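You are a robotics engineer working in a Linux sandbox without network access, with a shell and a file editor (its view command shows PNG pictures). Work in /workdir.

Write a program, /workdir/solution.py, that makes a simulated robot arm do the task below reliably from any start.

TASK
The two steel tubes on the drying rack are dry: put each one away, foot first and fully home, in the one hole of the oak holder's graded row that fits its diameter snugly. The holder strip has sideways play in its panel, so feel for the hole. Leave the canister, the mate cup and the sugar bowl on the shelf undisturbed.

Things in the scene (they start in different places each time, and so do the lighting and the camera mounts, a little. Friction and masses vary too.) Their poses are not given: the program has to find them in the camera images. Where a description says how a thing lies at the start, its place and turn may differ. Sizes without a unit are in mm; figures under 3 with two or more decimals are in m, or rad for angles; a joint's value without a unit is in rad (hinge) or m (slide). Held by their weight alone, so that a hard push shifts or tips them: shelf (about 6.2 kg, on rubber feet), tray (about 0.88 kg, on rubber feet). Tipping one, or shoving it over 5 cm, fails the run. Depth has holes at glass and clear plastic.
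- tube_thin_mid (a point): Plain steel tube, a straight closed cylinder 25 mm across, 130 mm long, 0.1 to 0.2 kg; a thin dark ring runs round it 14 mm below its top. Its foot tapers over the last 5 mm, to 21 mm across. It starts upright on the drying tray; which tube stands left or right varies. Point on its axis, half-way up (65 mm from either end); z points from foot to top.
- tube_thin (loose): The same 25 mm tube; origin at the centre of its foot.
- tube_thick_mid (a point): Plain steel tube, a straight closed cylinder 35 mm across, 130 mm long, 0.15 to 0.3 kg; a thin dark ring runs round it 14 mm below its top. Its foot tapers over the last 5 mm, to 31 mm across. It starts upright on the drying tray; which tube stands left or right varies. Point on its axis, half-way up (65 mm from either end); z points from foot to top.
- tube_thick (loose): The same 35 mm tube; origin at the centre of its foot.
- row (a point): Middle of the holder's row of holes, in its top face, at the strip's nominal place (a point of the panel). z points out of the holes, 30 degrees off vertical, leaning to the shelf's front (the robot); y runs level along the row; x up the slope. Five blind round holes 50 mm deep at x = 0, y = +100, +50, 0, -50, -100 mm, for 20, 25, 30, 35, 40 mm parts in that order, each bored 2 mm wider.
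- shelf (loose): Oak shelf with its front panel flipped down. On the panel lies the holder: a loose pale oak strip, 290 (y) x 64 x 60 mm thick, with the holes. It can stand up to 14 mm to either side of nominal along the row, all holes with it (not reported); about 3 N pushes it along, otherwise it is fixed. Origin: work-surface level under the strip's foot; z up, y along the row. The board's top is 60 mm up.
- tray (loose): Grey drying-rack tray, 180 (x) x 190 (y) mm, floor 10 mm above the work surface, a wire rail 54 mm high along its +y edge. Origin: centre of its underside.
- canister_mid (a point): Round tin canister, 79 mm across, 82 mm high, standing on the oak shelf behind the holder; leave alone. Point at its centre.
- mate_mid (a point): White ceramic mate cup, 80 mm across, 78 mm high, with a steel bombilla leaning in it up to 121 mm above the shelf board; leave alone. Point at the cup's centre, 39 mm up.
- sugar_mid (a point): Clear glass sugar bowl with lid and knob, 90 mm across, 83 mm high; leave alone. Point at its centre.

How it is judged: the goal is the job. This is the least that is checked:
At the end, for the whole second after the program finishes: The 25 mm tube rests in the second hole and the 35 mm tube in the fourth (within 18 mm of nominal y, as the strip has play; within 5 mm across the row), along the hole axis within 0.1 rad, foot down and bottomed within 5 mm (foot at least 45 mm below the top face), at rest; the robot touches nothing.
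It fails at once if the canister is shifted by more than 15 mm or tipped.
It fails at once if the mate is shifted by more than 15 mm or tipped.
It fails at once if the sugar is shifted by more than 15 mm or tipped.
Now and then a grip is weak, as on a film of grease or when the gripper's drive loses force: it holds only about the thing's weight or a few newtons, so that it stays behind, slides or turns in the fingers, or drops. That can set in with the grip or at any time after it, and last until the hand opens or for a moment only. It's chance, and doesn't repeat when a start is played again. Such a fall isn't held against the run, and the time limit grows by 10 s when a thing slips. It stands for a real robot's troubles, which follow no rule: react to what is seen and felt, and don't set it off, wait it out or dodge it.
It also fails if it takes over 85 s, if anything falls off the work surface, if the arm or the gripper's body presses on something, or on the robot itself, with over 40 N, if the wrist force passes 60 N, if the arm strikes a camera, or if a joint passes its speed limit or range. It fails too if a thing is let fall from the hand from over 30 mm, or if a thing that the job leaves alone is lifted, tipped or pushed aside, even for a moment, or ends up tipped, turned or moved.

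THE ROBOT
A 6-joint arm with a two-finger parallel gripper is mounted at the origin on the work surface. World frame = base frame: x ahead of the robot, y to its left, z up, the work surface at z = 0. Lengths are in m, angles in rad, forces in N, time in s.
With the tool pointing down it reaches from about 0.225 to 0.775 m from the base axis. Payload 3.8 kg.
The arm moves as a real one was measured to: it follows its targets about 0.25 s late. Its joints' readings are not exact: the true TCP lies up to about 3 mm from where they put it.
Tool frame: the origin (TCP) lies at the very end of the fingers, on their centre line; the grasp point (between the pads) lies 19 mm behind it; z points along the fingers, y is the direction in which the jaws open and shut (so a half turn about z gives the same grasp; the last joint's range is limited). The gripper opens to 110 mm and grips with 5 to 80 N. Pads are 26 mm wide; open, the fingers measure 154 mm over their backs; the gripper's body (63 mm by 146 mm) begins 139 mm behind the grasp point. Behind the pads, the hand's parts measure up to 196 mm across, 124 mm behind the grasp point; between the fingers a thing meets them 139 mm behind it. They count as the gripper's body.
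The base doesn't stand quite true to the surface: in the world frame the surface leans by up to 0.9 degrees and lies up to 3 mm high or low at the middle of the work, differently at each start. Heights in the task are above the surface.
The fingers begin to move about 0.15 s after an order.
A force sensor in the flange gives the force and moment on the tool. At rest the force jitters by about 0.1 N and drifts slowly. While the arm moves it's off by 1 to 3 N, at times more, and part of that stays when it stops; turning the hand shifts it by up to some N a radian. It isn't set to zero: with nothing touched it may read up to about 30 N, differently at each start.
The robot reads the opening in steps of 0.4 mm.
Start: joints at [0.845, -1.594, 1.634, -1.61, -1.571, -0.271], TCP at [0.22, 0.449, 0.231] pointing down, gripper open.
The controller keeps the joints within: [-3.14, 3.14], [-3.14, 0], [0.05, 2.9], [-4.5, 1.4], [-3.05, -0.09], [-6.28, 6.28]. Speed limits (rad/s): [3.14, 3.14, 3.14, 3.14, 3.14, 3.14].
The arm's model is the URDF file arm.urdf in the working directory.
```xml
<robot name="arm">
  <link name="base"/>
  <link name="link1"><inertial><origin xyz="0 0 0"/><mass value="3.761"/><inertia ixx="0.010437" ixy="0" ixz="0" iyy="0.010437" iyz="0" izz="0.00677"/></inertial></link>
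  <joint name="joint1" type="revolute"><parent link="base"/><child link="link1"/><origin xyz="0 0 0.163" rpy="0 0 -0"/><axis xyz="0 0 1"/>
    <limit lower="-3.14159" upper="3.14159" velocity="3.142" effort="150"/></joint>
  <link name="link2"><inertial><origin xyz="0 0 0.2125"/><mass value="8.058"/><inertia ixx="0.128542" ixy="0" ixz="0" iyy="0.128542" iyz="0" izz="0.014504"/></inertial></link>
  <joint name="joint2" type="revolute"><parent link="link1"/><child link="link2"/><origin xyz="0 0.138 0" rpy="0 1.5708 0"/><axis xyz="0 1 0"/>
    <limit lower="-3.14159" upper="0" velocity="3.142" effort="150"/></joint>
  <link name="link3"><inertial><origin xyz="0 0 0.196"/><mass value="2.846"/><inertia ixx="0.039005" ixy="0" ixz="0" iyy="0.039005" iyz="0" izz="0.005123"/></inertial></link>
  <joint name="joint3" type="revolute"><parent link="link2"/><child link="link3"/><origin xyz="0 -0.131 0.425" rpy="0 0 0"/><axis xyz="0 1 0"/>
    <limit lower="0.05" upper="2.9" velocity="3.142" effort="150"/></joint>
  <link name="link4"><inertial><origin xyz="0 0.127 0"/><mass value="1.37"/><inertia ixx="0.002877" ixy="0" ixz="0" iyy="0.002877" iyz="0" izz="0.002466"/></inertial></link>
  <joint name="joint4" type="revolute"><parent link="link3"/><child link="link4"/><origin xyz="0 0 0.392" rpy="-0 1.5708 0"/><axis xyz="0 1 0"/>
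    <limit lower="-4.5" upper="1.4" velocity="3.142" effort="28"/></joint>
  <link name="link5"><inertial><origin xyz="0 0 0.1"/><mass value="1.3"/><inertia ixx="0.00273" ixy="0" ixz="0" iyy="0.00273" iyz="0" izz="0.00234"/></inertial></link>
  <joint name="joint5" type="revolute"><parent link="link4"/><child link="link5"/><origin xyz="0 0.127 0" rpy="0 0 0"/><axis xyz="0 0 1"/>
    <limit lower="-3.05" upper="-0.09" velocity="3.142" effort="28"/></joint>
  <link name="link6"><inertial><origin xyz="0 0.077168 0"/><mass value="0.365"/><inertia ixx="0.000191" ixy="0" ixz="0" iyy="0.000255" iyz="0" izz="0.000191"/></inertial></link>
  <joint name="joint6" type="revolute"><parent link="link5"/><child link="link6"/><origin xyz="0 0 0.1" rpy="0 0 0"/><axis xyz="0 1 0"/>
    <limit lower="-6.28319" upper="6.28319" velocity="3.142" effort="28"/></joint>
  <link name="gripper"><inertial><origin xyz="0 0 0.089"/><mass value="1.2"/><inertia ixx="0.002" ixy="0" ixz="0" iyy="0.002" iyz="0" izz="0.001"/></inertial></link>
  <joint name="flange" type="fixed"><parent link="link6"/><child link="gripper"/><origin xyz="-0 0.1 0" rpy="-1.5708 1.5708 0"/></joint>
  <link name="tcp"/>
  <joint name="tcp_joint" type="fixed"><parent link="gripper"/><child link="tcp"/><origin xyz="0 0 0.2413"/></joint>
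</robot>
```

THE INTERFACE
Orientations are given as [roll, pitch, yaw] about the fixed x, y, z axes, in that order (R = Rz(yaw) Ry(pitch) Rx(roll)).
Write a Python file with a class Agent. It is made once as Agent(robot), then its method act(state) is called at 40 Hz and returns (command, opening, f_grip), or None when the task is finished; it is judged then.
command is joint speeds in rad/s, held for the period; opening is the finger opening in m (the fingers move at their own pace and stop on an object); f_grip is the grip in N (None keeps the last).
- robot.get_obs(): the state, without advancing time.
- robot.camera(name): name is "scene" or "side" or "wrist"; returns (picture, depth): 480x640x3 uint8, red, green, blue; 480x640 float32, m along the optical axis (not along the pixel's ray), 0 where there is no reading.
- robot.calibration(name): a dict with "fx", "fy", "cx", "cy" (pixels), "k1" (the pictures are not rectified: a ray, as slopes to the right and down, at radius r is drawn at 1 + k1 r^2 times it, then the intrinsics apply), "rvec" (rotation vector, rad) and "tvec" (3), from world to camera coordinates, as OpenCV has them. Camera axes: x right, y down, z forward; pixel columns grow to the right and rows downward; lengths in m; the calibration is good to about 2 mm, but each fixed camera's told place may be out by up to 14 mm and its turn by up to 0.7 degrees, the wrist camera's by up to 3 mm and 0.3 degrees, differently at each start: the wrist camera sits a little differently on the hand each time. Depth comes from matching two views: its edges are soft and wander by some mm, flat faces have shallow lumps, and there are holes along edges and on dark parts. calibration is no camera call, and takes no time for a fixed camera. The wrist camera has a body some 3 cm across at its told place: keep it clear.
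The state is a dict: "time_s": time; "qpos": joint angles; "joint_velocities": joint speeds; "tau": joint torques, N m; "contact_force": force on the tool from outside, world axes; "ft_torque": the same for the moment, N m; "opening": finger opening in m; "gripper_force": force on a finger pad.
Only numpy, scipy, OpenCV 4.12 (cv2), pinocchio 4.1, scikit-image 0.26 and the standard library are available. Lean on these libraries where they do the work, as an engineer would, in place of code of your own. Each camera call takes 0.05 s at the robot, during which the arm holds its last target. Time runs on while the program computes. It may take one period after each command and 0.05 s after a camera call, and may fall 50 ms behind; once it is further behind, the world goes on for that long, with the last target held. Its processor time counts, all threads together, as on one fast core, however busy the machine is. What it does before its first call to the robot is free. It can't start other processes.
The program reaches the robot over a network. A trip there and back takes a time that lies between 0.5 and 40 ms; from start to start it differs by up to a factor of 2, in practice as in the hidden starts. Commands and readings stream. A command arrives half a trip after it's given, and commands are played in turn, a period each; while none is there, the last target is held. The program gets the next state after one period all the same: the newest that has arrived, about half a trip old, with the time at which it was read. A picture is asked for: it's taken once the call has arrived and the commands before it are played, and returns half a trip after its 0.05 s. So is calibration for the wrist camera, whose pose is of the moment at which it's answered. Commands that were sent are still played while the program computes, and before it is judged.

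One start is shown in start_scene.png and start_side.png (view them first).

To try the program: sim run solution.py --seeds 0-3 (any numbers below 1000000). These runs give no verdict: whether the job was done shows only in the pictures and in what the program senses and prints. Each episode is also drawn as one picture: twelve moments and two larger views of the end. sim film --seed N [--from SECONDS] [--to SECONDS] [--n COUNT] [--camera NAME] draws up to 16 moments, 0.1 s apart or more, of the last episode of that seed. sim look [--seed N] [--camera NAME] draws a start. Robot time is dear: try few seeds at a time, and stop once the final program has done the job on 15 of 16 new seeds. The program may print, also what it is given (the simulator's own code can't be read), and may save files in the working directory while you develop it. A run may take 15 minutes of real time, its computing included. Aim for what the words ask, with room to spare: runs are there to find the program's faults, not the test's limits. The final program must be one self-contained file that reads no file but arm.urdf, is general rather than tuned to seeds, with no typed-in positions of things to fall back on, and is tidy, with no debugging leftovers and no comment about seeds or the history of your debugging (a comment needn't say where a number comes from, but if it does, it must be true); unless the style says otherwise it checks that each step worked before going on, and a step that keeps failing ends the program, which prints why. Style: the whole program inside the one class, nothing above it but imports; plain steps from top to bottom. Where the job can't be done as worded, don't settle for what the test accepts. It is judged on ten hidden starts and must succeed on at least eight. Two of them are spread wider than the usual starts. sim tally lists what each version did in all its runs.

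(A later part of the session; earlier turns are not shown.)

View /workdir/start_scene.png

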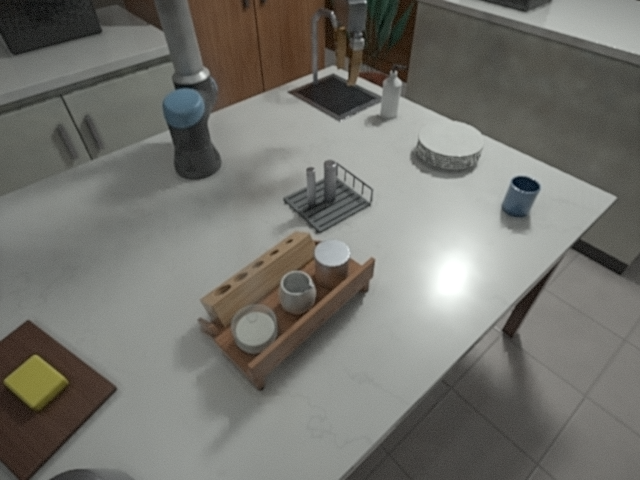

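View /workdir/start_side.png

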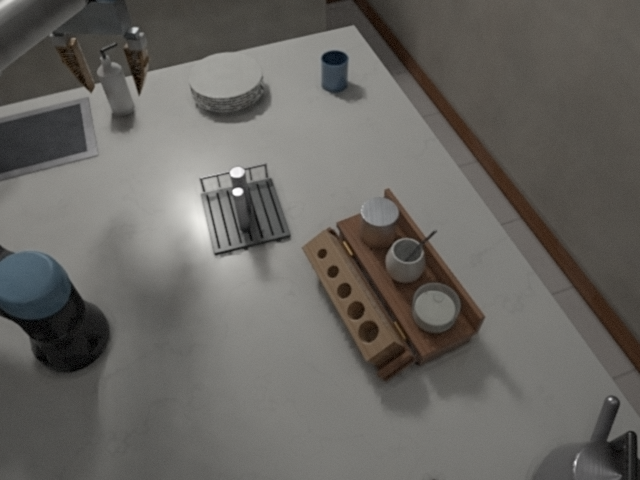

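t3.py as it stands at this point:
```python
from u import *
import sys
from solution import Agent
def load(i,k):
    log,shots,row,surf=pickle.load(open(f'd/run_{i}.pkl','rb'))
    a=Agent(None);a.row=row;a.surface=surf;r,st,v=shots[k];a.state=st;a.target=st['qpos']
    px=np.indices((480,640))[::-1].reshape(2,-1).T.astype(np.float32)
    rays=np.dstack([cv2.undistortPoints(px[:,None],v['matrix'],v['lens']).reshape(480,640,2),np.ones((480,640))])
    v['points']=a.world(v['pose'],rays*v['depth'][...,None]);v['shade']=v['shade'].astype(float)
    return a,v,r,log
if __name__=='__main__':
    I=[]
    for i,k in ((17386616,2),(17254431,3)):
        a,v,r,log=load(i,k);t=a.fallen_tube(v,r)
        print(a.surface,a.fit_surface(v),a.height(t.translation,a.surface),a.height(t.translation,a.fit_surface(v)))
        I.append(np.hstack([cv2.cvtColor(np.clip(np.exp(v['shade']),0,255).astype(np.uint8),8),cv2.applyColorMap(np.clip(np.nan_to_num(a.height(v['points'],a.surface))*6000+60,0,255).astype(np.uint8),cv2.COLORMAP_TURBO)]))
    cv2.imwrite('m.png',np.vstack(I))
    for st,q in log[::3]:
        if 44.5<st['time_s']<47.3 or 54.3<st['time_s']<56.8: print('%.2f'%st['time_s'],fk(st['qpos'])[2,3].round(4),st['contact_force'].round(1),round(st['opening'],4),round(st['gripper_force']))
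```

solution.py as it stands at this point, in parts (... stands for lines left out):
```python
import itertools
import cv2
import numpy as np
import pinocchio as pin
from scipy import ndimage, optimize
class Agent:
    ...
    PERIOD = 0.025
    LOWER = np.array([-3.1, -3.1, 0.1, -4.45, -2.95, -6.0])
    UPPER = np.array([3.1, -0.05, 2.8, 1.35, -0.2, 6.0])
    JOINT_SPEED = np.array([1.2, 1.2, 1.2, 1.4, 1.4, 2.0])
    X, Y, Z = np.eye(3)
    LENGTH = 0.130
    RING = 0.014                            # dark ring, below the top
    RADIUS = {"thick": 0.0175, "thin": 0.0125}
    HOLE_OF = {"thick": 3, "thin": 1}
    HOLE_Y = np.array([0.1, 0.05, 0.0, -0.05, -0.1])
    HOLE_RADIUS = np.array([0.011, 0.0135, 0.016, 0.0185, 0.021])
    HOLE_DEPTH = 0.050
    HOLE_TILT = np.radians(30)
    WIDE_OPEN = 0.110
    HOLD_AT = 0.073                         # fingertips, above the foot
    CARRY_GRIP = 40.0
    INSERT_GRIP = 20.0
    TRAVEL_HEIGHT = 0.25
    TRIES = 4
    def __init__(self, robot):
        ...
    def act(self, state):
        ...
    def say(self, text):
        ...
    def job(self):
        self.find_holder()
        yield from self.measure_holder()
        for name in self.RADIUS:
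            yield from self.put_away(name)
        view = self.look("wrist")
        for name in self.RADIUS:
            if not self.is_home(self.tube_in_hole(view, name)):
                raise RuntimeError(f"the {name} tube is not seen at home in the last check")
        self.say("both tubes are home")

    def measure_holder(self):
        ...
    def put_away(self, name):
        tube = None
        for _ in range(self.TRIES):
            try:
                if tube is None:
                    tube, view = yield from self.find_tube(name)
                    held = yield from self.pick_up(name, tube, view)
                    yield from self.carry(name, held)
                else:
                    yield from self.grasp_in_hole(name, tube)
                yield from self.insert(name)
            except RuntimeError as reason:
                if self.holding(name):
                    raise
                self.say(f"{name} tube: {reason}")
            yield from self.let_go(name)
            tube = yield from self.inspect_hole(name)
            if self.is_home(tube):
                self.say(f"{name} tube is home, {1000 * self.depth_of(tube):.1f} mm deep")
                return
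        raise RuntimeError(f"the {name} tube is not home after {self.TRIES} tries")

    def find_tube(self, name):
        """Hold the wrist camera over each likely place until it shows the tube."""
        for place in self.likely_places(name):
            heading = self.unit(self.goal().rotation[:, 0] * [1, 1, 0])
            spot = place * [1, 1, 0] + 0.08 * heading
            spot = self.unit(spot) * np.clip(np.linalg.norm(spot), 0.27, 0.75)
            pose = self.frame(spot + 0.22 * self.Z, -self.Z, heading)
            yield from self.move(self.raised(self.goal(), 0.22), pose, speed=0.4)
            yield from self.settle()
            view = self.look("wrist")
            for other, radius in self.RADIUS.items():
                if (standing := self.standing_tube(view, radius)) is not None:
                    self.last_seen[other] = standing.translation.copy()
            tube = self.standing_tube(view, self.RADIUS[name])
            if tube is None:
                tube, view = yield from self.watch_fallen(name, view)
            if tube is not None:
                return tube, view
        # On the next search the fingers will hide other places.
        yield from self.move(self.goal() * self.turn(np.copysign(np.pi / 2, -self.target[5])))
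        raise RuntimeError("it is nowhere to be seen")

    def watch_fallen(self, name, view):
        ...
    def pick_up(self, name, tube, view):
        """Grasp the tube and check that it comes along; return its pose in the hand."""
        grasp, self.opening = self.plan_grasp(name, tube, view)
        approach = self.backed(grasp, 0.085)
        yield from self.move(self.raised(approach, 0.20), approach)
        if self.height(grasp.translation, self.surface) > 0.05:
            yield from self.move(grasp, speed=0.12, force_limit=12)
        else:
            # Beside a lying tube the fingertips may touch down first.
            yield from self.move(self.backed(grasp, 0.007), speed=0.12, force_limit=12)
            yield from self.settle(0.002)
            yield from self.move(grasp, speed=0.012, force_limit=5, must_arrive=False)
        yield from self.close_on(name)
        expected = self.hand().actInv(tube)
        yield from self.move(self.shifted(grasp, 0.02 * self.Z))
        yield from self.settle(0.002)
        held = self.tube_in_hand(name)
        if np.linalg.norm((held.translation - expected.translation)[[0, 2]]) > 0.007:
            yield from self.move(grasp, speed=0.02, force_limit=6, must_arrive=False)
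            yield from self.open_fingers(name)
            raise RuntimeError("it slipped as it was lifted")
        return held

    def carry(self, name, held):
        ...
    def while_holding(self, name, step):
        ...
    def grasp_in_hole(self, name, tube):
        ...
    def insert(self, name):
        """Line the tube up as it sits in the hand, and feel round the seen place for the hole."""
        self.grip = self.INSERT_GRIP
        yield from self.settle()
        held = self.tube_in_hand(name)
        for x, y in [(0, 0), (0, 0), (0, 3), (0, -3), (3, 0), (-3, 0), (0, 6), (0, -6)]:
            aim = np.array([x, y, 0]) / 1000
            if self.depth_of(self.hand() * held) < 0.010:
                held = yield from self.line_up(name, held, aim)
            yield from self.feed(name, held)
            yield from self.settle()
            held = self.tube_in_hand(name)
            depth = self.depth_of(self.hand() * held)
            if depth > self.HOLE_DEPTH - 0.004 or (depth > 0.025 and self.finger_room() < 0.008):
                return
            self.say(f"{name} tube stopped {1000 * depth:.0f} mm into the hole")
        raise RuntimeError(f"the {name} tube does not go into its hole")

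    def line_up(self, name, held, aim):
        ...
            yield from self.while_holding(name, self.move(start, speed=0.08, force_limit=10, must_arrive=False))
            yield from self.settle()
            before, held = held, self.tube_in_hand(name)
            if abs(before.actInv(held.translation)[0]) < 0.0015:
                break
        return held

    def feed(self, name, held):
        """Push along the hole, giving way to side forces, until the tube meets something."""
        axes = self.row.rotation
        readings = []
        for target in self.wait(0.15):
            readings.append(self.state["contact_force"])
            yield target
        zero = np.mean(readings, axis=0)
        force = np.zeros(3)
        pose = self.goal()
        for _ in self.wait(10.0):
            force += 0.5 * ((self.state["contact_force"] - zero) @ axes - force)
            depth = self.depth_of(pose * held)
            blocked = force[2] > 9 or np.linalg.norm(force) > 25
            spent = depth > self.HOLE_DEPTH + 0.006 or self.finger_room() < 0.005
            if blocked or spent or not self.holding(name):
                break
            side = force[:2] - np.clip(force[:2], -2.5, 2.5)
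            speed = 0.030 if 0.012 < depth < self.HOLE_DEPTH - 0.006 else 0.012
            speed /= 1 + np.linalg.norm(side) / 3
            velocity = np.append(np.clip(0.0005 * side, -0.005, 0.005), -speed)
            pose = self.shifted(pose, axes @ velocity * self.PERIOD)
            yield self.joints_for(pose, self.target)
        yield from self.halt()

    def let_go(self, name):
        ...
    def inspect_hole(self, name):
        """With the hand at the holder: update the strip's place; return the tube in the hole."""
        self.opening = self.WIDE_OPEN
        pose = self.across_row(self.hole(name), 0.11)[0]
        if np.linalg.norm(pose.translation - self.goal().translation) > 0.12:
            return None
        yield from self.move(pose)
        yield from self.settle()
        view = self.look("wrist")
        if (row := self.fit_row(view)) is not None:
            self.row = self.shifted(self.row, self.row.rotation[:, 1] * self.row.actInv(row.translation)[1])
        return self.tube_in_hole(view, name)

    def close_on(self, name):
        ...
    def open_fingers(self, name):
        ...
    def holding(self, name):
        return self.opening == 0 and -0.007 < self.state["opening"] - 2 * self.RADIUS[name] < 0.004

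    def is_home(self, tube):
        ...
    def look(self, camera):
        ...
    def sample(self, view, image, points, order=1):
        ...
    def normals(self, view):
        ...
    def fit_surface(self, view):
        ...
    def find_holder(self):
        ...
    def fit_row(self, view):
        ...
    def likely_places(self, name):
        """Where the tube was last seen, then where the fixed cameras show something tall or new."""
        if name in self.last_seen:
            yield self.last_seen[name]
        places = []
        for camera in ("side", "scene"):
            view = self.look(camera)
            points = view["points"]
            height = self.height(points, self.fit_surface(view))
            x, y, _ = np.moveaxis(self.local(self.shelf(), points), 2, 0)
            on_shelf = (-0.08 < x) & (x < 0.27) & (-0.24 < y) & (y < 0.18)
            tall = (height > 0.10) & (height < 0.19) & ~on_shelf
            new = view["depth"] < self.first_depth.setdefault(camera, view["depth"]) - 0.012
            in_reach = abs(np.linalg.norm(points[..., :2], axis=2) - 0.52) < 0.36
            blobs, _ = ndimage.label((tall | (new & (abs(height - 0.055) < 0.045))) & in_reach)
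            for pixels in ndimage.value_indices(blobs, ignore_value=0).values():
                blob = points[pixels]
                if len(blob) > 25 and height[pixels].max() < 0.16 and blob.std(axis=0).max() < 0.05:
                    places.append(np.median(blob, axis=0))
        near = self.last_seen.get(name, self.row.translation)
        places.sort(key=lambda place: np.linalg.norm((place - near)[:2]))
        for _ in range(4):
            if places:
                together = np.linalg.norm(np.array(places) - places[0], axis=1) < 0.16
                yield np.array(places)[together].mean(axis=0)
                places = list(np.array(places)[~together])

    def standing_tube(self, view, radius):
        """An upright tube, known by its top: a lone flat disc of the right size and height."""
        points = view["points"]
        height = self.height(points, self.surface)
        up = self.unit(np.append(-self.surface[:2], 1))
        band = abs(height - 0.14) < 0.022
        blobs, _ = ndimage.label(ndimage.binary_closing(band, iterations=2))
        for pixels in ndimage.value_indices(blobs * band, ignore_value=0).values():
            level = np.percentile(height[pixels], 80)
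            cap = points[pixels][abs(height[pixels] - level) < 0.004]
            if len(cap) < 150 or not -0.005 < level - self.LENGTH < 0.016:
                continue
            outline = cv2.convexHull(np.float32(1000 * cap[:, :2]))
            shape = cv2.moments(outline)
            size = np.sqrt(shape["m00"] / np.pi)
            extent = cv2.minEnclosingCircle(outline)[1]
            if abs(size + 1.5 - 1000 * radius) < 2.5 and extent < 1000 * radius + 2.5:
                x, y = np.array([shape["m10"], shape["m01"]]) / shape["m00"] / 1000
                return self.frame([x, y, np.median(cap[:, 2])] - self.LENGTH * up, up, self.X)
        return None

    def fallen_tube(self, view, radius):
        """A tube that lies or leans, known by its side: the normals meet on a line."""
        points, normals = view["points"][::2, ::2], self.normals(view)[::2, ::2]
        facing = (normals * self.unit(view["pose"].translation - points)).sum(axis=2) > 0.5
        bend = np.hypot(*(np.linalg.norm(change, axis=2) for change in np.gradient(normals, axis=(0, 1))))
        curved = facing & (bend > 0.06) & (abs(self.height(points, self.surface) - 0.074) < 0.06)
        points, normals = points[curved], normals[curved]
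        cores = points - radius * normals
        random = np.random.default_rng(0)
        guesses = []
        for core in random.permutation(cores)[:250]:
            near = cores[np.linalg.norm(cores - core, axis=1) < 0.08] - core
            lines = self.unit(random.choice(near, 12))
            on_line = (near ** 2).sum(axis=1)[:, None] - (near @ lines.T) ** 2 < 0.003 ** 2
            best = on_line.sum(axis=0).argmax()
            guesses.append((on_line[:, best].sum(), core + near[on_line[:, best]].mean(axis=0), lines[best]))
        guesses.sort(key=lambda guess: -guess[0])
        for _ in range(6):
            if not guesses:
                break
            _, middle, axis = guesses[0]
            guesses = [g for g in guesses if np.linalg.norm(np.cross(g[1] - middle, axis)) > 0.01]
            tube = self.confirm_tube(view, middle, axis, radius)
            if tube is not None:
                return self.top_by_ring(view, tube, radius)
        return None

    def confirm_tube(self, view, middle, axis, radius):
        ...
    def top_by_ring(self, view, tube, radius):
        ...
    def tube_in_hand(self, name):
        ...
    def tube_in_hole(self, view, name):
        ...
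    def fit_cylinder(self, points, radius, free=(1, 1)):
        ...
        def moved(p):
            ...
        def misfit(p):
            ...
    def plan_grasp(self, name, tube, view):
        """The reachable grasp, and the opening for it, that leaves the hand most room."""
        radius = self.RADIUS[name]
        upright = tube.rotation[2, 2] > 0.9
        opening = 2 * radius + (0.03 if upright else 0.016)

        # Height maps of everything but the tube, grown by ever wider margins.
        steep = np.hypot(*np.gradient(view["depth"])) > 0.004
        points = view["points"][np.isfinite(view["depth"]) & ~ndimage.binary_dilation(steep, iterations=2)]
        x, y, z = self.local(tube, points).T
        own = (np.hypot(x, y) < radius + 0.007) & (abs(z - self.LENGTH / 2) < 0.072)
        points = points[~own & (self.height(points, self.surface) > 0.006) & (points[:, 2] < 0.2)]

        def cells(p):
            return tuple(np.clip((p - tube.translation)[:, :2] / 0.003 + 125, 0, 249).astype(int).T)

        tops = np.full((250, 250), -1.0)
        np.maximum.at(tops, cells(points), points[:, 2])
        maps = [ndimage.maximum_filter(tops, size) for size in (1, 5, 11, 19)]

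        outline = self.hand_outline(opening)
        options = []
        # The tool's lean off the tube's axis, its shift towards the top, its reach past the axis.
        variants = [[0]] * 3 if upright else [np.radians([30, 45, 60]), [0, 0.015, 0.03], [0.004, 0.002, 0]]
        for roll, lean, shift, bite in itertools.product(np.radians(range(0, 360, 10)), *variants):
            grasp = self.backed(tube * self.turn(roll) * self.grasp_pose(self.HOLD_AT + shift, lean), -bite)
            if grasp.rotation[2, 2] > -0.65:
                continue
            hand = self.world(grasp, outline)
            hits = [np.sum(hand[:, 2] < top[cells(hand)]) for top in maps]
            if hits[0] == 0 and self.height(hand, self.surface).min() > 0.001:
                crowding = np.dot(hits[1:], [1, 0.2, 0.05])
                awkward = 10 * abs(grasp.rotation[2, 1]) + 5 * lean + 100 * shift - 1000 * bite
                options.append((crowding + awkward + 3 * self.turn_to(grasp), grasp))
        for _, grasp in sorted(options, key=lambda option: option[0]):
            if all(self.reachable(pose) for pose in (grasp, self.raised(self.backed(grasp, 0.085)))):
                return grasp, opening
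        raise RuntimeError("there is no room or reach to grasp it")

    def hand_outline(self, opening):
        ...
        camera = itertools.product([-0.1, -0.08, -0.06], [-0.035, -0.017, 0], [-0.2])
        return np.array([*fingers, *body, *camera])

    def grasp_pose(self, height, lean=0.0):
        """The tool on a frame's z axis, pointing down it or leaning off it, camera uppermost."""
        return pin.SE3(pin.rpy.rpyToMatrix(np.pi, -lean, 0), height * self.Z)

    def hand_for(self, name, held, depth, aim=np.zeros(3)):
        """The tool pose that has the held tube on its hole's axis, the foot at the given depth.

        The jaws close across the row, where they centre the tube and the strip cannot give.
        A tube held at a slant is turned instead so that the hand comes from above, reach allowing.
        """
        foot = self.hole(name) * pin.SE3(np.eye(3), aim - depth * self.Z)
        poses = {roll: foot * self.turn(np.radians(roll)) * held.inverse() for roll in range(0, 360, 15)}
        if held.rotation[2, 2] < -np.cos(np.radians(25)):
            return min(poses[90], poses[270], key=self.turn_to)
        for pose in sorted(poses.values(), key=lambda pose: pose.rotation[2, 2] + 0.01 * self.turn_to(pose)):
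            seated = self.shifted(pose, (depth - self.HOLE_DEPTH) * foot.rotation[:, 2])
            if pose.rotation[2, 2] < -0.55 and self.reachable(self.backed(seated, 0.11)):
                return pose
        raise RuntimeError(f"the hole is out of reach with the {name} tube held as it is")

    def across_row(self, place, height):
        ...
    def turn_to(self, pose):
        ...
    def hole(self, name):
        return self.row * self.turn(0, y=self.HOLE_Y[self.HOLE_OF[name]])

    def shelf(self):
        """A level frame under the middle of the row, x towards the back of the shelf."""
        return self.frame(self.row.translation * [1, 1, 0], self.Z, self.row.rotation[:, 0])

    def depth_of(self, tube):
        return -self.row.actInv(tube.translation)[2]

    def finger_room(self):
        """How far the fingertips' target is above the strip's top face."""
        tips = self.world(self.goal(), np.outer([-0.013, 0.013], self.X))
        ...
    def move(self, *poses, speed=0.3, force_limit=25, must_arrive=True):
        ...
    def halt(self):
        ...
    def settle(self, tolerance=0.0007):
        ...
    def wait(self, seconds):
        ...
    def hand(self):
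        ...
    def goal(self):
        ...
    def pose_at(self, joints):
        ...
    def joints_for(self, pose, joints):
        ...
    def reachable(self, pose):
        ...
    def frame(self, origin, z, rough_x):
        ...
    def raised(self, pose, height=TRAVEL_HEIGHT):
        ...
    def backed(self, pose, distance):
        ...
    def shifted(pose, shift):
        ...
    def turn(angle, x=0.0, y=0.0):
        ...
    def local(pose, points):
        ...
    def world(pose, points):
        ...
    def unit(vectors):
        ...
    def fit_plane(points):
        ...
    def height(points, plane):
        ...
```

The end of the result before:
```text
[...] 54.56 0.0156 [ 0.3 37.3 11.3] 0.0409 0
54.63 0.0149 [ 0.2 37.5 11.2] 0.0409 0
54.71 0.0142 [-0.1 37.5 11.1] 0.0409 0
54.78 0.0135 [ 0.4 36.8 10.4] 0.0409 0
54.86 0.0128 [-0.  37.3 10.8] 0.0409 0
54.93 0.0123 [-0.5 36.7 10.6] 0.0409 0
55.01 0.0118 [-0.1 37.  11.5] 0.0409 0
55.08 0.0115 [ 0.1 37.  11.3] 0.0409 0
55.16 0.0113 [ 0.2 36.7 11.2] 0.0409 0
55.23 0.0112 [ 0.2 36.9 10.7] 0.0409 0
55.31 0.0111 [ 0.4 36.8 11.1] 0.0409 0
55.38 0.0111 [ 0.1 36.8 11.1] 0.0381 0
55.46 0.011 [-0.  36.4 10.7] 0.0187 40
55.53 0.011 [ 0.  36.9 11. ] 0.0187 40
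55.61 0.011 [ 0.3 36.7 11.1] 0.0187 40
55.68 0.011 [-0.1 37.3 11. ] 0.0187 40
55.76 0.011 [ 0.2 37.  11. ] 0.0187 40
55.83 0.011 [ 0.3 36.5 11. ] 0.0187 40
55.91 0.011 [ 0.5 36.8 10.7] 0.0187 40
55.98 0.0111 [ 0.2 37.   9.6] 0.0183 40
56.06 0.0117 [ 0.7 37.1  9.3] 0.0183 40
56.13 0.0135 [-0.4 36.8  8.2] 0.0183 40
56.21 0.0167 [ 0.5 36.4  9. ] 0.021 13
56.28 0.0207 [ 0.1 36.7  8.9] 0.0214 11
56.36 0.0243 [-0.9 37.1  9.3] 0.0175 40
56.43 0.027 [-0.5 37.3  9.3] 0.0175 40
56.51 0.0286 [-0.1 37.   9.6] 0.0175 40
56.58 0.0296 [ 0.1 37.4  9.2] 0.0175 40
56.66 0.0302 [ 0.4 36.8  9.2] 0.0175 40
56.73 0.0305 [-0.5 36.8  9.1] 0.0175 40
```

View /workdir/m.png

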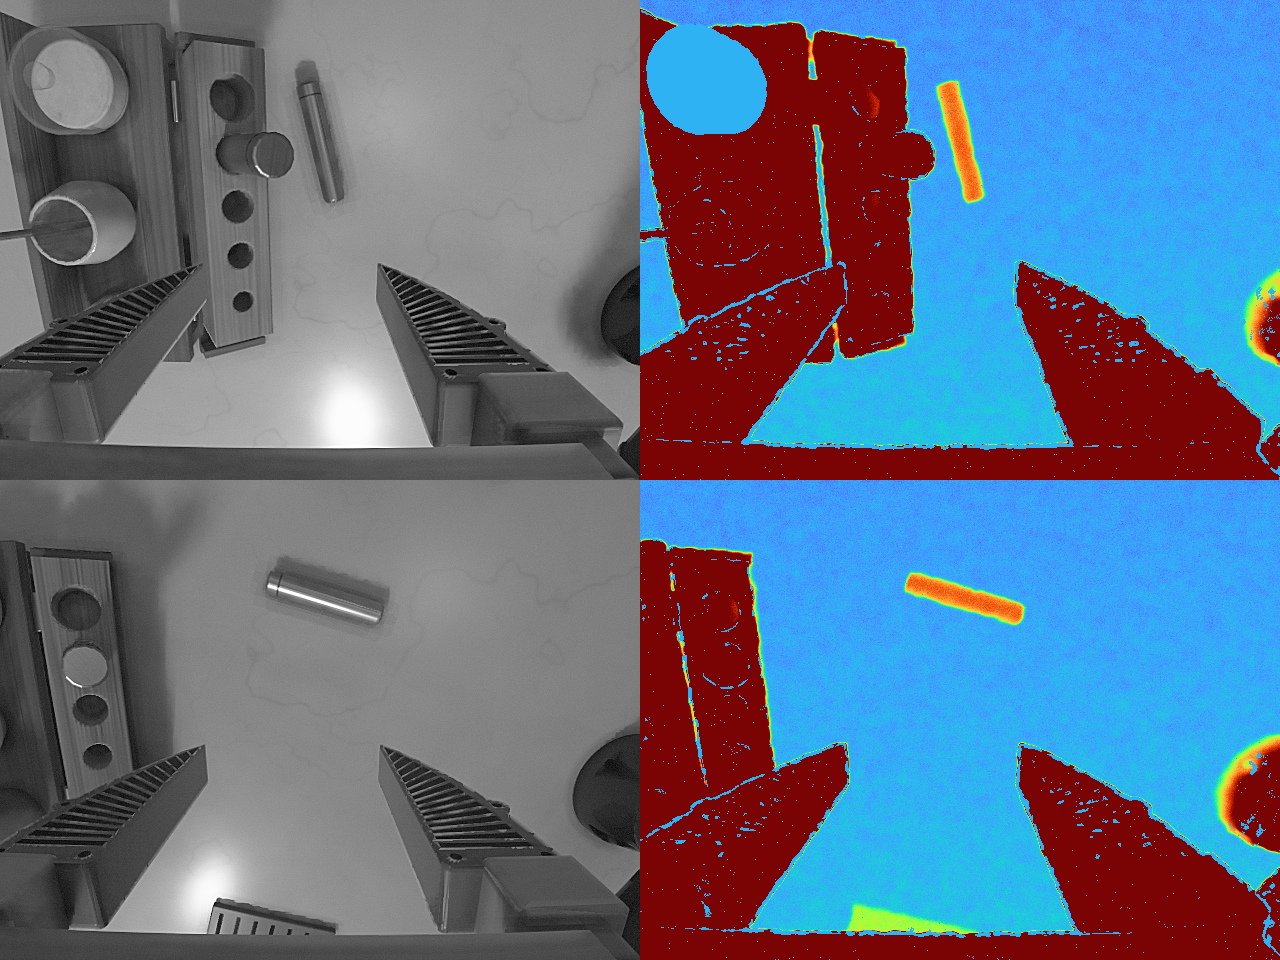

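```bash
cd /workdir; python3 - <<'E'
s=open('solution.py').read()
def rep(a,b):
    global s
    assert s.count(a)==1,a
    s=s.replace(a,b)
rep('''        return self.opening == 0 and -0.007 <''','''        """Whether the fingers are shut on the tube; the pads give by several millimetres."""
        return self.opening == 0 and -0.012 <''')
rep('''            # Beside a lying tube the fingertips may touch down first.
            yield from self.move(self.backed(grasp, 0.007), speed=0.12, force_limit=12)
            yield from self.settle(0.002)
            yield from self.move(grasp, speed=0.012, force_limit=5, must_arrive=False)
''','''            # Beside a lying tube, feel for the ground to get the fingertips well down.
            yield from self.move(self.backed(grasp, 0.004), speed=0.12, force_limit=12)
            yield from self.settle(0.002)
            yield from self.move(self.backed(grasp, -0.008), speed=0.012, force_limit=4, must_arrive=False)
            grasp = self.backed(self.goal(), 0.001)
            yield from self.move(grasp)
''')
rep('''        # The tool's lean off the tube's axis, its shift towards the top, its reach past the axis.
        variants = [[0]] * 3 if upright else [np.radians([30, 45, 60]), [0, 0.015, 0.03], [0.004, 0.002, 0]]
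        for roll, lean, shift, bite in itertools.product(np.radians(range(0, 360, 10)), *variants):
            grasp = self.backed(tube * self.turn(roll) * self.grasp_pose(self.HOLD_AT + shift, lean), -bite)
''','''        leans, shifts = ([0], [0]) if upright else (np.radians([30, 45, 52, 60]), [0, 0.015, 0.03, 0.042])
        for roll, lean, shift in itertools.product(np.radians(range(0, 360, 5)), leans, shifts):
            grasp = tube * self.turn(roll) * self.grasp_pose(self.HOLD_AT + shift, lean)
''')
rep(" + 100 * shift - 1000 * bite"," + 200 * shift")
rep("self.height(hand, self.surface).min() > 0.001:","self.height(hand, self.surface).min() > -0.001:")
rep('''            view = self.look("wrist")
            for other, radius''','''            view = self.look("wrist")
            self.surface = self.fit_surface(view)
            for other, radius''')
open('solution.py','w').write(s)
E
cat > t4.py <<'E'
from t3 import *
import time,itertools
a,v,r,log=load(17386616,2);a.surface=a.fit_surface(v);t=a.fallen_tube(v,r);t0=time.time()
try: g,o=a.plan_grasp('thin',t,v);print(t.actInv(g),g.rotation[:,2],time.time()-t0)
except RuntimeError as e: print(e)
for f in glob.glob('d/run_*'):
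    i=f[6:-4]
    for k in range(5):
        try:b,v,r,_=load(i,k)
        except IndexError:break
        p=v['pose'].translation;print(round(1e3*(b.height(p,b.surface)-b.height(p,b.fit_surface(v))),1),end=' ')
print()
q0=np.array([0.845,-1.594,1.634,-1.61,-1.571,-0.271])
def run(g):
    n=0;m=0
    for t in g: m=max(m,abs(t-a.target).max()*40);a.target=t;n+=1
    return n/40,m
for x,y in itertools.product((.36,.39,.42,.72),(0,-.05,-.3)):
    out=[]
    for yaw in (-.4,0,.4):
        a.row=pin.SE3(pin.rpy.rpyToMatrix(0,-np.pi/6,yaw),np.array([x,y,.083]));a.target=q0;a.opening=0;a.state['opening']=.023
        try:
            f=a.across_row(a.row,.1)[0];run(a.move(a.raised(f),f))
            run(a.move(a.frame([.55,.25,.25],-a.Z,a.Y)))
            out.append(np.round(run(a.carry('thin',a.grasp_pose(.073).inverse())),1))
        except RuntimeError as e: out.append('X')
    print(x,y,out)
E
python3 t4.py
```

```text
  R =
  -0.492404   -0.173648   -0.852869
 -0.0868241    0.984808   -0.150384
   0.866025 -1.4962e-17        -0.5
  p = 1.73472e-18 3.22889e-18       0.088
 [ 0.0869  0.5038 -0.8594] 0.057734012603759766
-1.0 0.6 0.7 0.8 -0.2 -0.2 -0.3 -1.1 -1.1 -1.2 -1.2 -0.7 -0.6 -0.6 -1.6 -1.6 -0.2 -0.2 -0.2 -0.2 -0.2 -0.2 -0.7 -0.7 -0.7 -0.7 
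0.36 0 [array([2. , 1.4]), array([2.5, 1.2]), array([4.4, 2. ])]
0.36 -0.05 [array([2.1, 1.4]), 'X', array([5., 2.])]
0.36 -0.3 [array([2.6, 1.2]), array([5.4, 2. ]), array([3.6, 2. ])]
0.39 0 [array([2. , 1.4]), array([2.2, 1.2]), array([4.5, 2. ])]
0.39 -0.05 [array([2. , 1.4]), array([2.3, 1.2]), array([4.9, 2. ])]
0.39 -0.3 [array([2.6, 1.3]), array([5.4, 2. ]), array([3.7, 2. ])]
0.42 0 [array([1.9, 1.4]), array([2.1, 1.3]), array([4.5, 2. ])]
0.42 -0.05 [array([2. , 1.4]), array([2.1, 1.2]), array([4.9, 2. ])]
0.42 -0.3 [array([2.6, 1.4]), array([5.3, 2. ]), array([3.8, 2. ])]
0.72 0 [array([1.7, 1.4]), array([1.8, 1.4]), array([1.8, 1.7])]
0.72 -0.05 [array([1.8, 1.4]), array([2. , 1.4]), array([2. , 1.4])]
0.72 -0.3 [array([2.7, 1.4]), array([2.7, 1.4]), array([2.7, 1.3])]
```

```bash
cd /workdir; python3 - <<'E'
s=open('solution.py').read()
def rep(a,b):
    global s
    assert s.count(a)==1,a
    s=s.replace(a,b)
a=s.index("        for x, y in [(0, 0), (0, 0)");b=s.index("            if depth > self.HOLE_DEPTH - 0.004")
s=s[:a]+'''        for aim in self.SEARCH:
            if self.depth_of(self.hand() * held) < self.ENTERED:
                held = yield from self.line_up(name, held, aim)
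                held = yield from self.feed(name, held, self.ENTERED + 0.006)
            if self.depth_of(self.hand() * held) >= self.ENTERED:
                held = yield from self.feed(name, held, self.HOLE_DEPTH + 0.006)
            depth = self.depth_of(self.hand() * held)
'''+s[b:]
rep('''    TRIES = 4
''','''    ENTERED = 0.009                         # depth at which the foot's taper is past the rim
    SEARCH = np.array([(0, 0), (0, 3.5), (0, -3.5), (3.5, 0), (-3.5, 0), (0, 7), (0, -7),
                       (0, 0), (0, 11), (0, -11)]) / 1000    # across and along the row
    TRIES = 5
''')
rep("aim=np.zeros(3)):","aim=(0, 0)):")
rep("self.hole(name) * pin.SE3(np.eye(3), aim - depth * self.Z)","self.backed(self.hole(name) * self.turn(0, *aim), depth)")
rep('''    def feed(self, name, held):
        """Push along the hole, giving way to side forces, until the tube meets something."""''','''    def feed(self, name, held, limit):
        """Push along the hole, giving way to side forces, to a depth limit or until blocked."""''')
rep('''            spent = depth > self.HOLE_DEPTH + 0.006 or self.finger_room() < 0.005
            if blocked or spent or not self.holding(name):
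                break
''','''            if blocked or not self.holding(name):
                yield from self.halt()
                break
            if depth > limit or self.finger_room() < 0.005:
                break
''')
rep('''            yield self.joints_for(pose, self.target)
        yield from self.halt()
''','''            yield self.joints_for(pose, self.target)
        yield from self.settle()
        return self.tube_in_hand(name)
''')
rep('''        if np.linalg.norm(pose.translation - self.goal().translation) > 0.12:
            return None
        yield from self.move(pose)
''','''        distance = np.linalg.norm(pose.translation - self.goal().translation)
        if distance > 0.15 or self.goal().translation[2] < 0.13:
            return None
        detour = [self.raised(self.goal(), 0.21), self.raised(pose, 0.21)] if distance > 0.03 else []
        yield from self.move(*detour, pose)
''')
rep('''"""With the hand at the holder: update the strip's place; return the tube in the hole."""''','''"""If the hand is near the hole, update the strip's place and return the tube in it."""''')
open('solution.py','w').write(s)
E
cat > aimtail.py <<'E'
Dev=Agent
class Agent(Dev):
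    err={}
    def hand_for(s,n,h,d,aim=(0,0)):
        if n not in s.err:
            rng=np.random.default_rng(int(abs(s.log[0][0]['contact_force'][0])*1000)+len(n))
            a=rng.uniform(0,6.28);s.err[n]=np.array([.75*np.cos(a),np.sin(a)])*rng.uniform(.002,.0055);s.say(f'   TEST error {s.err[n]*1e3}')
        return super().hand_for(n,h,d,s.err[n]+aim)
E
rm d/run_*; cat solution.py devtail.py aimtail.py > aim.py; sim run aim.py --seeds 24-27 | grep -v 'place\|grasp'
```

```text
seed 24: stopped at 19.59 s: the program stopped with an error, or used up its computing time (19.59 s, 0.63 s of it while the program computed)
  peaks (forces smoothed over 0.04 s; joint_speed as a share of its limit): {'wrist_N': 3.82, 'joint_speed': 0.63}
  printed:
    Traceback (most recent call last):
      File "/workdir/aim.py", line 800, in act
        o=s.inject(super().act(st)); s.log.append((st,s.target))
                   ~~~~~~~~~~~^^^^
      File "/workdir/aim.py", line 65, in act
        target = next(self.steps)
      File "/workdir/aim.py", line 84, in job
        yield from self.put_away(name)
      File "/workdir/aim.py", line 116, in put_away
        yield from self.insert(name)
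      File "/workdir/aim.py", line 224, in insert
        held = yield from self.feed(name, held, self.ENTERED + 0.006)
                          ~~~~~~~~~^^^^^^^^^^^^^^^^^^^^^^^^^^^^^^^^^^
    TypeError: Agent.feed() takes 3 positional arguments but 4 were given
      3.5 s     row [-4.46 13.4  -6.15] at [ 0.47 -0.25  0.08] camerr [0. 0. 0.]
      6.4 s     row [-0.54 10.31 -6.11] at [ 0.47 -0.25  0.08] camerr [0. 0. 0.]
     13.7 s     held [-0.6  0.  71. ] pitch 0.3 inhole [ 106.3   489.16 -120.  ] op 0.0326
     13.7 s     TEST error [-3.41 -3.06]
     17.8 s     held [-0.47  0.   71.23] pitch 0.2 inhole [-3.75 -2.77 49.63] op 0.0326
     19.5 s     held [-1.06  0.   71.27] pitch 0.5 inhole [-3.72 -3.49  5.87] op 0.0326
seed 25: stopped at 18.73 s: the program stopped with an error, or used up its computing time (18.73 s, 0.61 s of it while the program computed)
  peaks (forces smoothed over 0.04 s; joint_speed as a share of its limit): {'wrist_N': 3.98, 'joint_speed': 0.63}
  printed:
    Traceback (most recent call last):
      File "/workdir/aim.py", line 800, in act
        o=s.inject(super().act(st)); s.log.append((st,s.target))
                   ~~~~~~~~~~~^^^^
      File "/workdir/aim.py", line 65, in act
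        target = next(self.steps)
      File "/workdir/aim.py", line 84, in job
        yield from self.put_away(name)
      File "/workdir/aim.py", line 116, in put_away
        yield from self.insert(name)
      File "/workdir/aim.py", line 224, in insert
        held = yield from self.feed(name, held, self.ENTERED + 0.006)
                          ~~~~~~~~~^^^^^^^^^^^^^^^^^^^^^^^^^^^^^^^^^^
    TypeError: Agent.feed() takes 3 positional arguments but 4 were given
      3.3 s     row [-1.25 -9.78  1.49] at [ 0.47 -0.18  0.08] camerr [0. 0. 0.]
      6.2 s     row [ 1.93 -7.3   1.63] at [ 0.47 -0.18  0.08] camerr [0. 0. 0.]
     12.3 s     gf 14.7
     12.6 s     gf 41.2
     13.2 s     held [ 0.44  0.   74.12] pitch -0.2 inhole [  71.17  385.07 -103.6 ] op 0.0314
     13.2 s     TEST error [-2.7   2.71]
     17.0 s     held [ 0.29  0.   74.3 ] pitch -0.1 inhole [-3.1   2.72 49.66] op 0.0322
     18.7 s     held [-0.43  0.   74.35] pitch 0.3 inhole [-3.06  2.14  5.83] op 0.0322
seed 26: stopped at 22.95 s: the program stopped with an error, or used up its computing time (22.95 s, 1.51 s of it while the program computed)
  peaks (forces smoothed over 0.04 s; joint_speed as a share of its limit): {'wrist_N': 3.55, 'joint_speed': 0.63}
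  printed:
    Traceback (most recent call last):
      File "/workdir/aim.py", line 800, in act
        o=s.inject(super().act(st)); s.log.append((st,s.target))
                   ~~~~~~~~~~~^^^^
      File "/workdir/aim.py", line 65, in act
        target = next(self.steps)
      File "/workdir/aim.py", line 84, in job
        yield from self.put_away(name)
      File "/workdir/aim.py", line 116, in put_away
        yield from self.insert(name)
      File "/workdir/aim.py", line 224, in insert
        held = yield from self.feed(name, held, self.ENTERED + 0.006)
                          ~~~~~~~~~^^^^^^^^^^^^^^^^^^^^^^^^^^^^^^^^^^
    TypeError: Agent.feed() takes 3 positional arguments but 4 were given
      3.4 s     row [-2.75 -4.25 -0.91] at [ 0.6  -0.26  0.08] camerr [0. 0. 0.]
      6.3 s     row [-2.19  2.15 -0.85] at [ 0.6  -0.26  0.08] camerr [0. 0. 0.]
      9.0 s     fallen (array([785.8 , -59.68,  89.02]), array([ 0.06, -1.  , -0.  ]))
      9.7 s     fallen None
     16.8 s     held [-0.98  0.   71.78] pitch -0.1 inhole [-27.63 647.36 -42.69] op 0.0322
     16.8 s     TEST error [1.13 1.52]
     21.2 s     held [-0.65  0.   71.99] pitch -0.1 inhole [ 0.77  1.97 49.6 ] op 0.0326
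     22.9 s     held [-1.16  0.   72.06] pitch 0.1 inhole [0.79 1.14 5.85] op 0.0326
seed 27: stopped at 19.48 s: the program stopped with an error, or used up its computing time (19.48 s, 0.58 s of it while the program computed)
  peaks (forces smoothed over 0.04 s; joint_speed as a share of its limit): {'wrist_N': 3.45, 'joint_speed': 0.63}
  printed:
    Traceback (most recent call last):
      File "/workdir/aim.py", line 800, in act
        o=s.inject(super().act(st)); s.log.append((st,s.target))
                   ~~~~~~~~~~~^^^^
      File "/workdir/aim.py", line 65, in act
        target = next(self.steps)
      File "/workdir/aim.py", line 84, in job
        yield from self.put_away(name)
      File "/workdir/aim.py", line 116, in put_away
        yield from self.insert(name)
      File "/workdir/aim.py", line 224, in insert
        held = yield from self.feed(name, held, self.ENTERED + 0.006)
                          ~~~~~~~~~^^^^^^^^^^^^^^^^^^^^^^^^^^^^^^^^^^
    TypeError: Agent.feed() takes 3 positional arguments but 4 were given
      3.4 s     row [ 7.56 -2.47 -5.58] at [ 0.46 -0.19  0.08] camerr [0. 0. 0.]
      6.3 s     row [ 1.09 -2.17 -5.46] at [ 0.46 -0.19  0.08] camerr [0. 0. 0.]
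     13.7 s     held [ 0.47  0.   71.67] pitch 0.5 inhole [-103.22  555.66    1.19] op 0.0322
     13.7 s     TEST error [ 2.44 -3.4 ]
     17.7 s     held [ 0.61  0.   71.88] pitch 0.4 inhole [ 2.12 -3.13 49.68] op 0.0326
     19.4 s     held [ 0.61  0.   71.88] pitch 0.5 inhole [ 2.16 -3.28  5.94] op 0.0326
seed 24 drawn, picture: /workdir/pics/film_39_24.png
seed 25 drawn, picture: /workdir/pics/film_39_25.png
seed 26 drawn, picture: /workdir/pics/film_39_26.png
seed 27 drawn, picture: /workdir/pics/film_39_27.png
4 run
```

```bash
cd /workdir; python3 - <<'E'
s=open('solution.py').read()
def rep(a,b):
    global s
    assert s.count(a)==1,a
    s=s.replace(a,b)
rep('''            x, y, _ = np.moveaxis(self.local(self.shelf(), points), 2, 0)
            on_shelf = (-0.08 < x) & (x < 0.27) & (-0.24 < y) & (y < 0.18)
            tall = (height > 0.10) & (height < 0.19) & ~on_shelf
''','''            tall = (height > 0.105) & (height < 0.19)
''')
rep('''            in_reach = abs(np.linalg.norm(points[..., :2], axis=2) - 0.52) < 0.36
            blobs, _ = ndimage.label((tall | (new & (abs(height - 0.055) < 0.045))) & in_reach)
''','''            new &= (height > 0.01) & (height < 0.19)
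            in_reach = abs(np.linalg.norm(points[..., :2], axis=2) - 0.52) < 0.36
            blobs, _ = ndimage.label((tall | new) & in_reach & ~self.on_shelf(points))
''')
rep('''        curved = facing & (bend > 0.06) & (abs(self.height(points, self.surface) - 0.074) < 0.06)
''','''        height = self.height(points, self.surface)
        curved = facing & (bend > 0.06) & (height > 0.014) & (height < 0.06) & ~self.on_shelf(points)
''')
rep('''    def depth_of(self''','''    def on_shelf(self, points):
        """Which points belong to the shelf, the things on it, or a tube in the holder."""
        x, y, z = np.moveaxis(self.local(self.shelf(), points), -1, 0)
        front = np.where(z > 0.08, -0.075, -0.03)
        left = np.where(x > 0.18, 0.205, 0.18)
        return (front < x) & (x < 0.27) & (-0.215 < y) & (y < left)

    def depth_of(self''')
rep('''            if tube is None:
                tube, view = yield from''','''            if tube is None and self.last_seen:
                tube, view = yield from''')
open('solution.py','w').write(s)
s=open('devtail.py').read()
a=s.index("    def feed")
s=s[:a]+'''    def feed(s,n,h,l):
        k=len(s.log);z=s.state['contact_force']
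        r=yield from super().feed(n,h,l)
        F=np.array([(st['contact_force']-z)@s.row.rotation for st,_ in s.log[k:]])
        s.say(f"   feed max {abs(F).max(0)} end {F[-1]}");return r
'''
open('devtail.py','w').write(s)
E
cat solution.py devtail.py aimtail.py > aim.py; sim run aim.py --seeds 24-27 | grep -v 'grasp'
```

```text
seed 24: ran (51.01 s, 2.36 s of it while the program computed)
  peaks (forces smoothed over 0.04 s; joint_speed as a share of its limit): {'wrist_N': 24.4, 'joint_speed': 0.63}
  printed:
      3.5 s     row [-4.49 13.42 -6.14] at [ 0.47 -0.25  0.08] camerr [0. 0. 0.]
      6.4 s     row [-0.53 10.29 -6.13] at [ 0.47 -0.25  0.08] camerr [0. 0. 0.]
      6.4 s     place [0.56 0.21 0.12]
     13.7 s     held [-1.67  0.   71.18] pitch 0.4 inhole [ 105.81  487.9  -119.6 ] op 0.0326
     13.7 s     TEST error [-3.41 -3.06]
     17.9 s     held [-0.96  0.   71.33] pitch 0.1 inhole [-3.75 -2.19 49.72] op 0.0330
     19.5 s     held [-1.83  0.   71.33] pitch 0.5 inhole [-3.72 -3.76  5.91] op 0.0330
     21.0 s     held [-0.75  0.   71.06] pitch -0.1 inhole [-3.53 -3.33  1.26] op 0.0330
     21.0 s     feed max [ 1.99  2.96 19.07] end [-0.83  1.17  8.32]
     21.0 s  thick tube stopped -1 mm into the hole
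     22.0 s     held [-0.9   0.   71.18] pitch -0.1 inhole [-3.71  0.35  5.6 ] op 0.0330
     24.8 s     held [-1.17  0.   71.38] pitch 0.2 inhole [ -2.22  -0.03 -15.38] op 0.0330
     24.8 s     feed max [5.06 1.05 4.05] end [3.46 0.   1.7 ]
     27.3 s     held [-1.38  0.   71.07] pitch 0.2 inhole [ -1.76  -0.9  -48.53] op 0.0330
     27.3 s     feed max [ 4.26  3.81 24.35] end [-2.57  0.75  4.7 ]
     29.6 s     row [-0.43 -0.06 -0.09] at [ 0.47 -0.24  0.08] camerr [ 1.56 -1.98  0.01]
     29.6 s  thick tube is home, 49.5 mm deep
     29.6 s     place [0.52 0.24 0.01]
     36.6 s     held [-0.37  0.   71.1 ] pitch 0.1 inhole [ 22.96 432.23 -70.96] op 0.0222
     36.6 s     TEST error [ 2.41 -1.81]
     40.3 s     held [-0.52  0.   71.28] pitch 0.2 inhole [ 2.12 -1.84 49.74] op 0.0226
     42.1 s     held [-0.39  0.   71.34] pitch 0.1 inhole [ 2.17 -1.57  5.9 ] op 0.0226
     44.7 s     held [-0.17  0.   71.33] pitch -0.1 inhole [  1.87  -1.11 -15.28] op 0.0226
     44.7 s     feed max [2.58 1.73 1.03] end [-2.14  1.28  0.92]
     47.1 s     held [-0.37  0.   70.75] pitch 0.1 inhole [  1.62  -1.78 -48.46] op 0.0226
     47.1 s     feed max [ 5.95  2.32 25.05] end [ 0.16 -1.22  5.82]
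     49.4 s     row [ 0.91 -1.43  0.2 ] at [ 0.47 -0.24  0.08] camerr [ 1.56 -1.98  0.01]
     49.4 s  thin tube is home, 49.1 mm deep
     49.4 s  both tubes are home
    id 17975948
seed 25: ran (46.83 s, 1.92 s of it while the program computed)
  peaks (forces smoothed over 0.04 s; joint_speed as a share of its limit): {'wrist_N': 24.09, 'joint_speed': 0.63}
  printed:
      3.3 s     row [-1.24 -9.89  1.47] at [ 0.47 -0.18  0.08] camerr [0. 0. 0.]
      6.2 s     row [ 1.92 -7.29  1.63] at [ 0.47 -0.18  0.08] camerr [0. 0. 0.]
      6.2 s     place [0.57 0.14 0.13]
     13.3 s     held [-0.52  0.   72.08] pitch -0.2 inhole [  72.01  384.85 -101.69] op 0.0326
     13.3 s     TEST error [-2.7   2.71]
     17.1 s     held [-0.82  0.   72.27] pitch 0.0 inhole [-3.09  2.56 49.65] op 0.0330
     18.8 s     held [-0.89  0.   72.35] pitch 0.1 inhole [-3.05  2.79  5.8 ] op 0.0330
     21.2 s     held [-2.91  0.   72.36] pitch 1.2 inhole [ -2.36   0.25 -15.24] op 0.0330
     21.2 s     feed max [3.38 2.61 3.27] end [ 2.95 -2.28  1.1 ]
     23.8 s     held [-1.7  0.  72. ] pitch 0.6 inhole [ -2.05   0.59 -49.32] op 0.0330
     23.8 s     feed max [ 4.73  1.5  23.84] end [-1.9   1.5   4.26]
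     26.1 s     row [-0.58 -0.08 -0.2 ] at [ 0.47 -0.19  0.08] camerr [-1.3  -1.58  0.09]
     26.1 s  thick tube is home, 49.8 mm deep
     26.1 s     place [0.53 0.15 0.01]
     32.7 s     held [-0.07  0.   72.03] pitch -0.1 inhole [ 14.12 299.44 -67.72] op 0.0222
     32.7 s     TEST error [-1.6  -0.06]
     36.0 s     held [ 0.3   0.   72.21] pitch -0.4 inhole [-1.85  0.38 49.76] op 0.0226
     37.7 s     held [ 0.41  0.   72.27] pitch -0.4 inhole [-1.77  0.11  5.97] op 0.0226
     40.3 s     held [ 0.95  0.   72.19] pitch -0.7 inhole [ -1.25   0.8  -14.9 ] op 0.0226
     40.3 s     feed max [2.71 1.5  1.31] end [2.11 1.06 0.89]
     42.8 s     held [ 0.47  0.   71.8 ] pitch -0.5 inhole [ -0.78  -0.11 -49.62] op 0.0226
     42.8 s     feed max [ 5.    2.19 24.62] end [-2.26 -0.23  5.48]
     45.2 s     row [ 0.47  0.93 -0.07] at [ 0.47 -0.19  0.08] camerr [-1.3  -1.58  0.09]
     45.2 s  thin tube is home, 50.1 mm deep
     45.2 s  both tubes are home
    id 17976045
seed 26: ran (49.74 s, 1.87 s of it while the program computed)
  peaks (forces smoothed over 0.04 s; joint_speed as a share of its limit): {'wrist_N': 20.66, 'joint_speed': 0.63}
  printed:
      3.4 s     row [-2.74 -4.27 -0.95] at [ 0.6  -0.26  0.08] camerr [0. 0. 0.]
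      6.3 s     row [-2.15  2.14 -0.84] at [ 0.6  -0.26  0.08] camerr [0. 0. 0.]
      6.3 s     place [0.51 0.33 0.12]
     14.0 s     held [-0.8   0.   71.73] pitch -0.1 inhole [-27.72 647.51 -42.99] op 0.0322
     14.0 s     TEST error [1.13 1.52]
     18.5 s     held [-0.99  0.   71.95] pitch -0.1 inhole [ 0.76  1.45 49.58] op 0.0326
     20.1 s     held [-0.74  0.   71.99] pitch -0.1 inhole [0.79 1.91 5.88] op 0.0326
     22.7 s     held [-2.16  0.   72.  ] pitch 0.7 inhole [  0.39   0.17 -15.21] op 0.0326
     22.7 s     feed max [2.53 1.53 1.21] end [-2.32 -1.18  0.48]
     25.5 s     held [-1.59  0.   71.69] pitch 0.3 inhole [ -0.01  -0.42 -49.14] op 0.0326
     25.5 s     feed max [ 5.78  1.9  20.69] end [-0.29  0.37  4.45]
     27.8 s     row [-0.49 -0.38  0.04] at [ 0.6  -0.27  0.08] camerr [-3.2  -0.29  0.06]
     27.8 s  thick tube is home, 49.3 mm deep
     27.8 s     place [0.48 0.33 0.01]
     34.0 s     gf 12.1
     34.4 s     gf 40.1
     35.0 s     held [-0.6   0.   73.46] pitch -0.2 inhole [-81.07 552.21 -14.04] op 0.0210
     35.0 s     TEST error [-2.94 -0.55]
     39.1 s     held [-0.88  0.   73.72] pitch 0.1 inhole [-3.21 -0.76 49.64] op 0.0222
     40.7 s     held [-1.06  0.   73.68] pitch 0.2 inhole [-3.17 -0.65  6.07] op 0.0222
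     43.4 s     held [ 0.05  0.   73.65] pitch -0.5 inhole [ -2.29   0.5  -15.32] op 0.0222
     43.4 s     feed max [3.29 0.92 3.14] end [3.   0.58 1.16]
     45.9 s     held [ 0.45  0.   73.36] pitch -0.7 inhole [ -1.19   0.36 -49.44] op 0.0222
     45.9 s     feed max [ 2.55  1.78 21.45] end [-1.63  0.67  5.19]
     48.2 s     row [ 0.39  0.69 -0.17] at [ 0.6  -0.27  0.08] camerr [-3.2  -0.29  0.06]
     48.2 s  thin tube is home, 49.9 mm deep
     48.2 s  both tubes are home
    id 17975922
seed 27: ran (50.33 s, 2.03 s of it while the program computed)
  peaks (forces smoothed over 0.04 s; joint_speed as a share of its limit): {'wrist_N': 31.43, 'joint_speed': 0.63}
  printed:
      3.3 s     row [ 7.57 -2.47 -5.54] at [ 0.46 -0.19  0.08] camerr [0. 0. 0.]
      6.2 s     row [ 1.08 -2.18 -5.48] at [ 0.46 -0.19  0.08] camerr [0. 0. 0.]
      6.2 s     place [0.44 0.3  0.12]
     13.8 s     held [ 0.95  0.   71.63] pitch 0.4 inhole [-103.34  555.86    1.19] op 0.0322
     13.8 s     TEST error [ 2.44 -3.4 ]
     17.8 s     held [ 0.61  0.   71.92] pitch 0.6 inhole [ 2.12 -3.6  49.59] op 0.0326
     19.5 s     held [ 0.98  0.   71.89] pitch 0.3 inhole [ 2.16 -2.91  5.97] op 0.0326
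     21.0 s     held [ 1.52  0.   71.47] pitch 0.0 inhole [ 2.33 -3.03  0.26] op 0.0326
     21.0 s     feed max [ 4.17  3.27 22.77] end [-1.85  1.75 10.48]
     21.0 s  thick tube stopped -0 mm into the hole
     21.9 s     held [ 1.14  0.   71.92] pitch 0.1 inhole [ 1.87 -2.46  0.73] op 0.0326
     24.2 s     held [ 2.56  0.   71.83] pitch -0.8 inhole [  0.91  -0.73 -15.55] op 0.0326
     24.2 s     feed max [ 4.48  2.88 11.06] end [-3.89  2.15  1.93]
     26.5 s     held [ 2.46  0.   71.22] pitch -0.6 inhole [  0.3   -0.74 -49.32] op 0.0326
     26.5 s     feed max [ 9.24  7.5  29.04] end [-3.04  2.77 13.06]
     28.9 s     row [-0.81 -0.83 -0.11] at [ 0.46 -0.2   0.08] camerr [-0.14  3.24  0.04]
     28.9 s  thick tube is home, 49.3 mm deep
     28.9 s     place [0.47 0.3  0.01]
     36.0 s     held [-0.37  0.   71.74] pitch -0.1 inhole [-47.79 448.85 -31.46] op 0.0222
     36.0 s     TEST error [-0.12 -2.71]
     39.7 s     held [-0.77  0.   72.01] pitch 0.2 inhole [-0.39 -3.03 49.66] op 0.0226
     41.4 s     held [-0.35  0.   72.1 ] pitch -0.2 inhole [-0.33 -2.22  5.9 ] op 0.0226
     44.0 s     held [ 1.52  0.   72.01] pitch -1.2 inhole [ -0.05   0.03 -15.05] op 0.0226
     44.0 s     feed max [1.65 2.74 2.04] end [1.5  2.36 0.82]
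     46.4 s     held [ 1.45  0.   71.55] pitch -1.2 inhole [  0.37   0.37 -49.66] op 0.0226
     46.4 s     feed max [ 4.4   6.4  25.15] end [-0.71  1.01  5.8 ]
     48.8 s     row [ 0.42  0.41 -0.02] at [ 0.46 -0.2   0.08] camerr [-0.14  3.24  0.04]
     48.8 s  thin tube is home, 49.9 mm deep
     48.8 s  both tubes are home
    id 17976099
seed 24 drawn, picture: /workdir/pics/film_43_24.png
seed 25 drawn, picture: /workdir/pics/film_43_25.png
seed 26 drawn, picture: /workdir/pics/film_43_26.png
seed 27 drawn, picture: /workdir/pics/film_43_27.png
4 run
```

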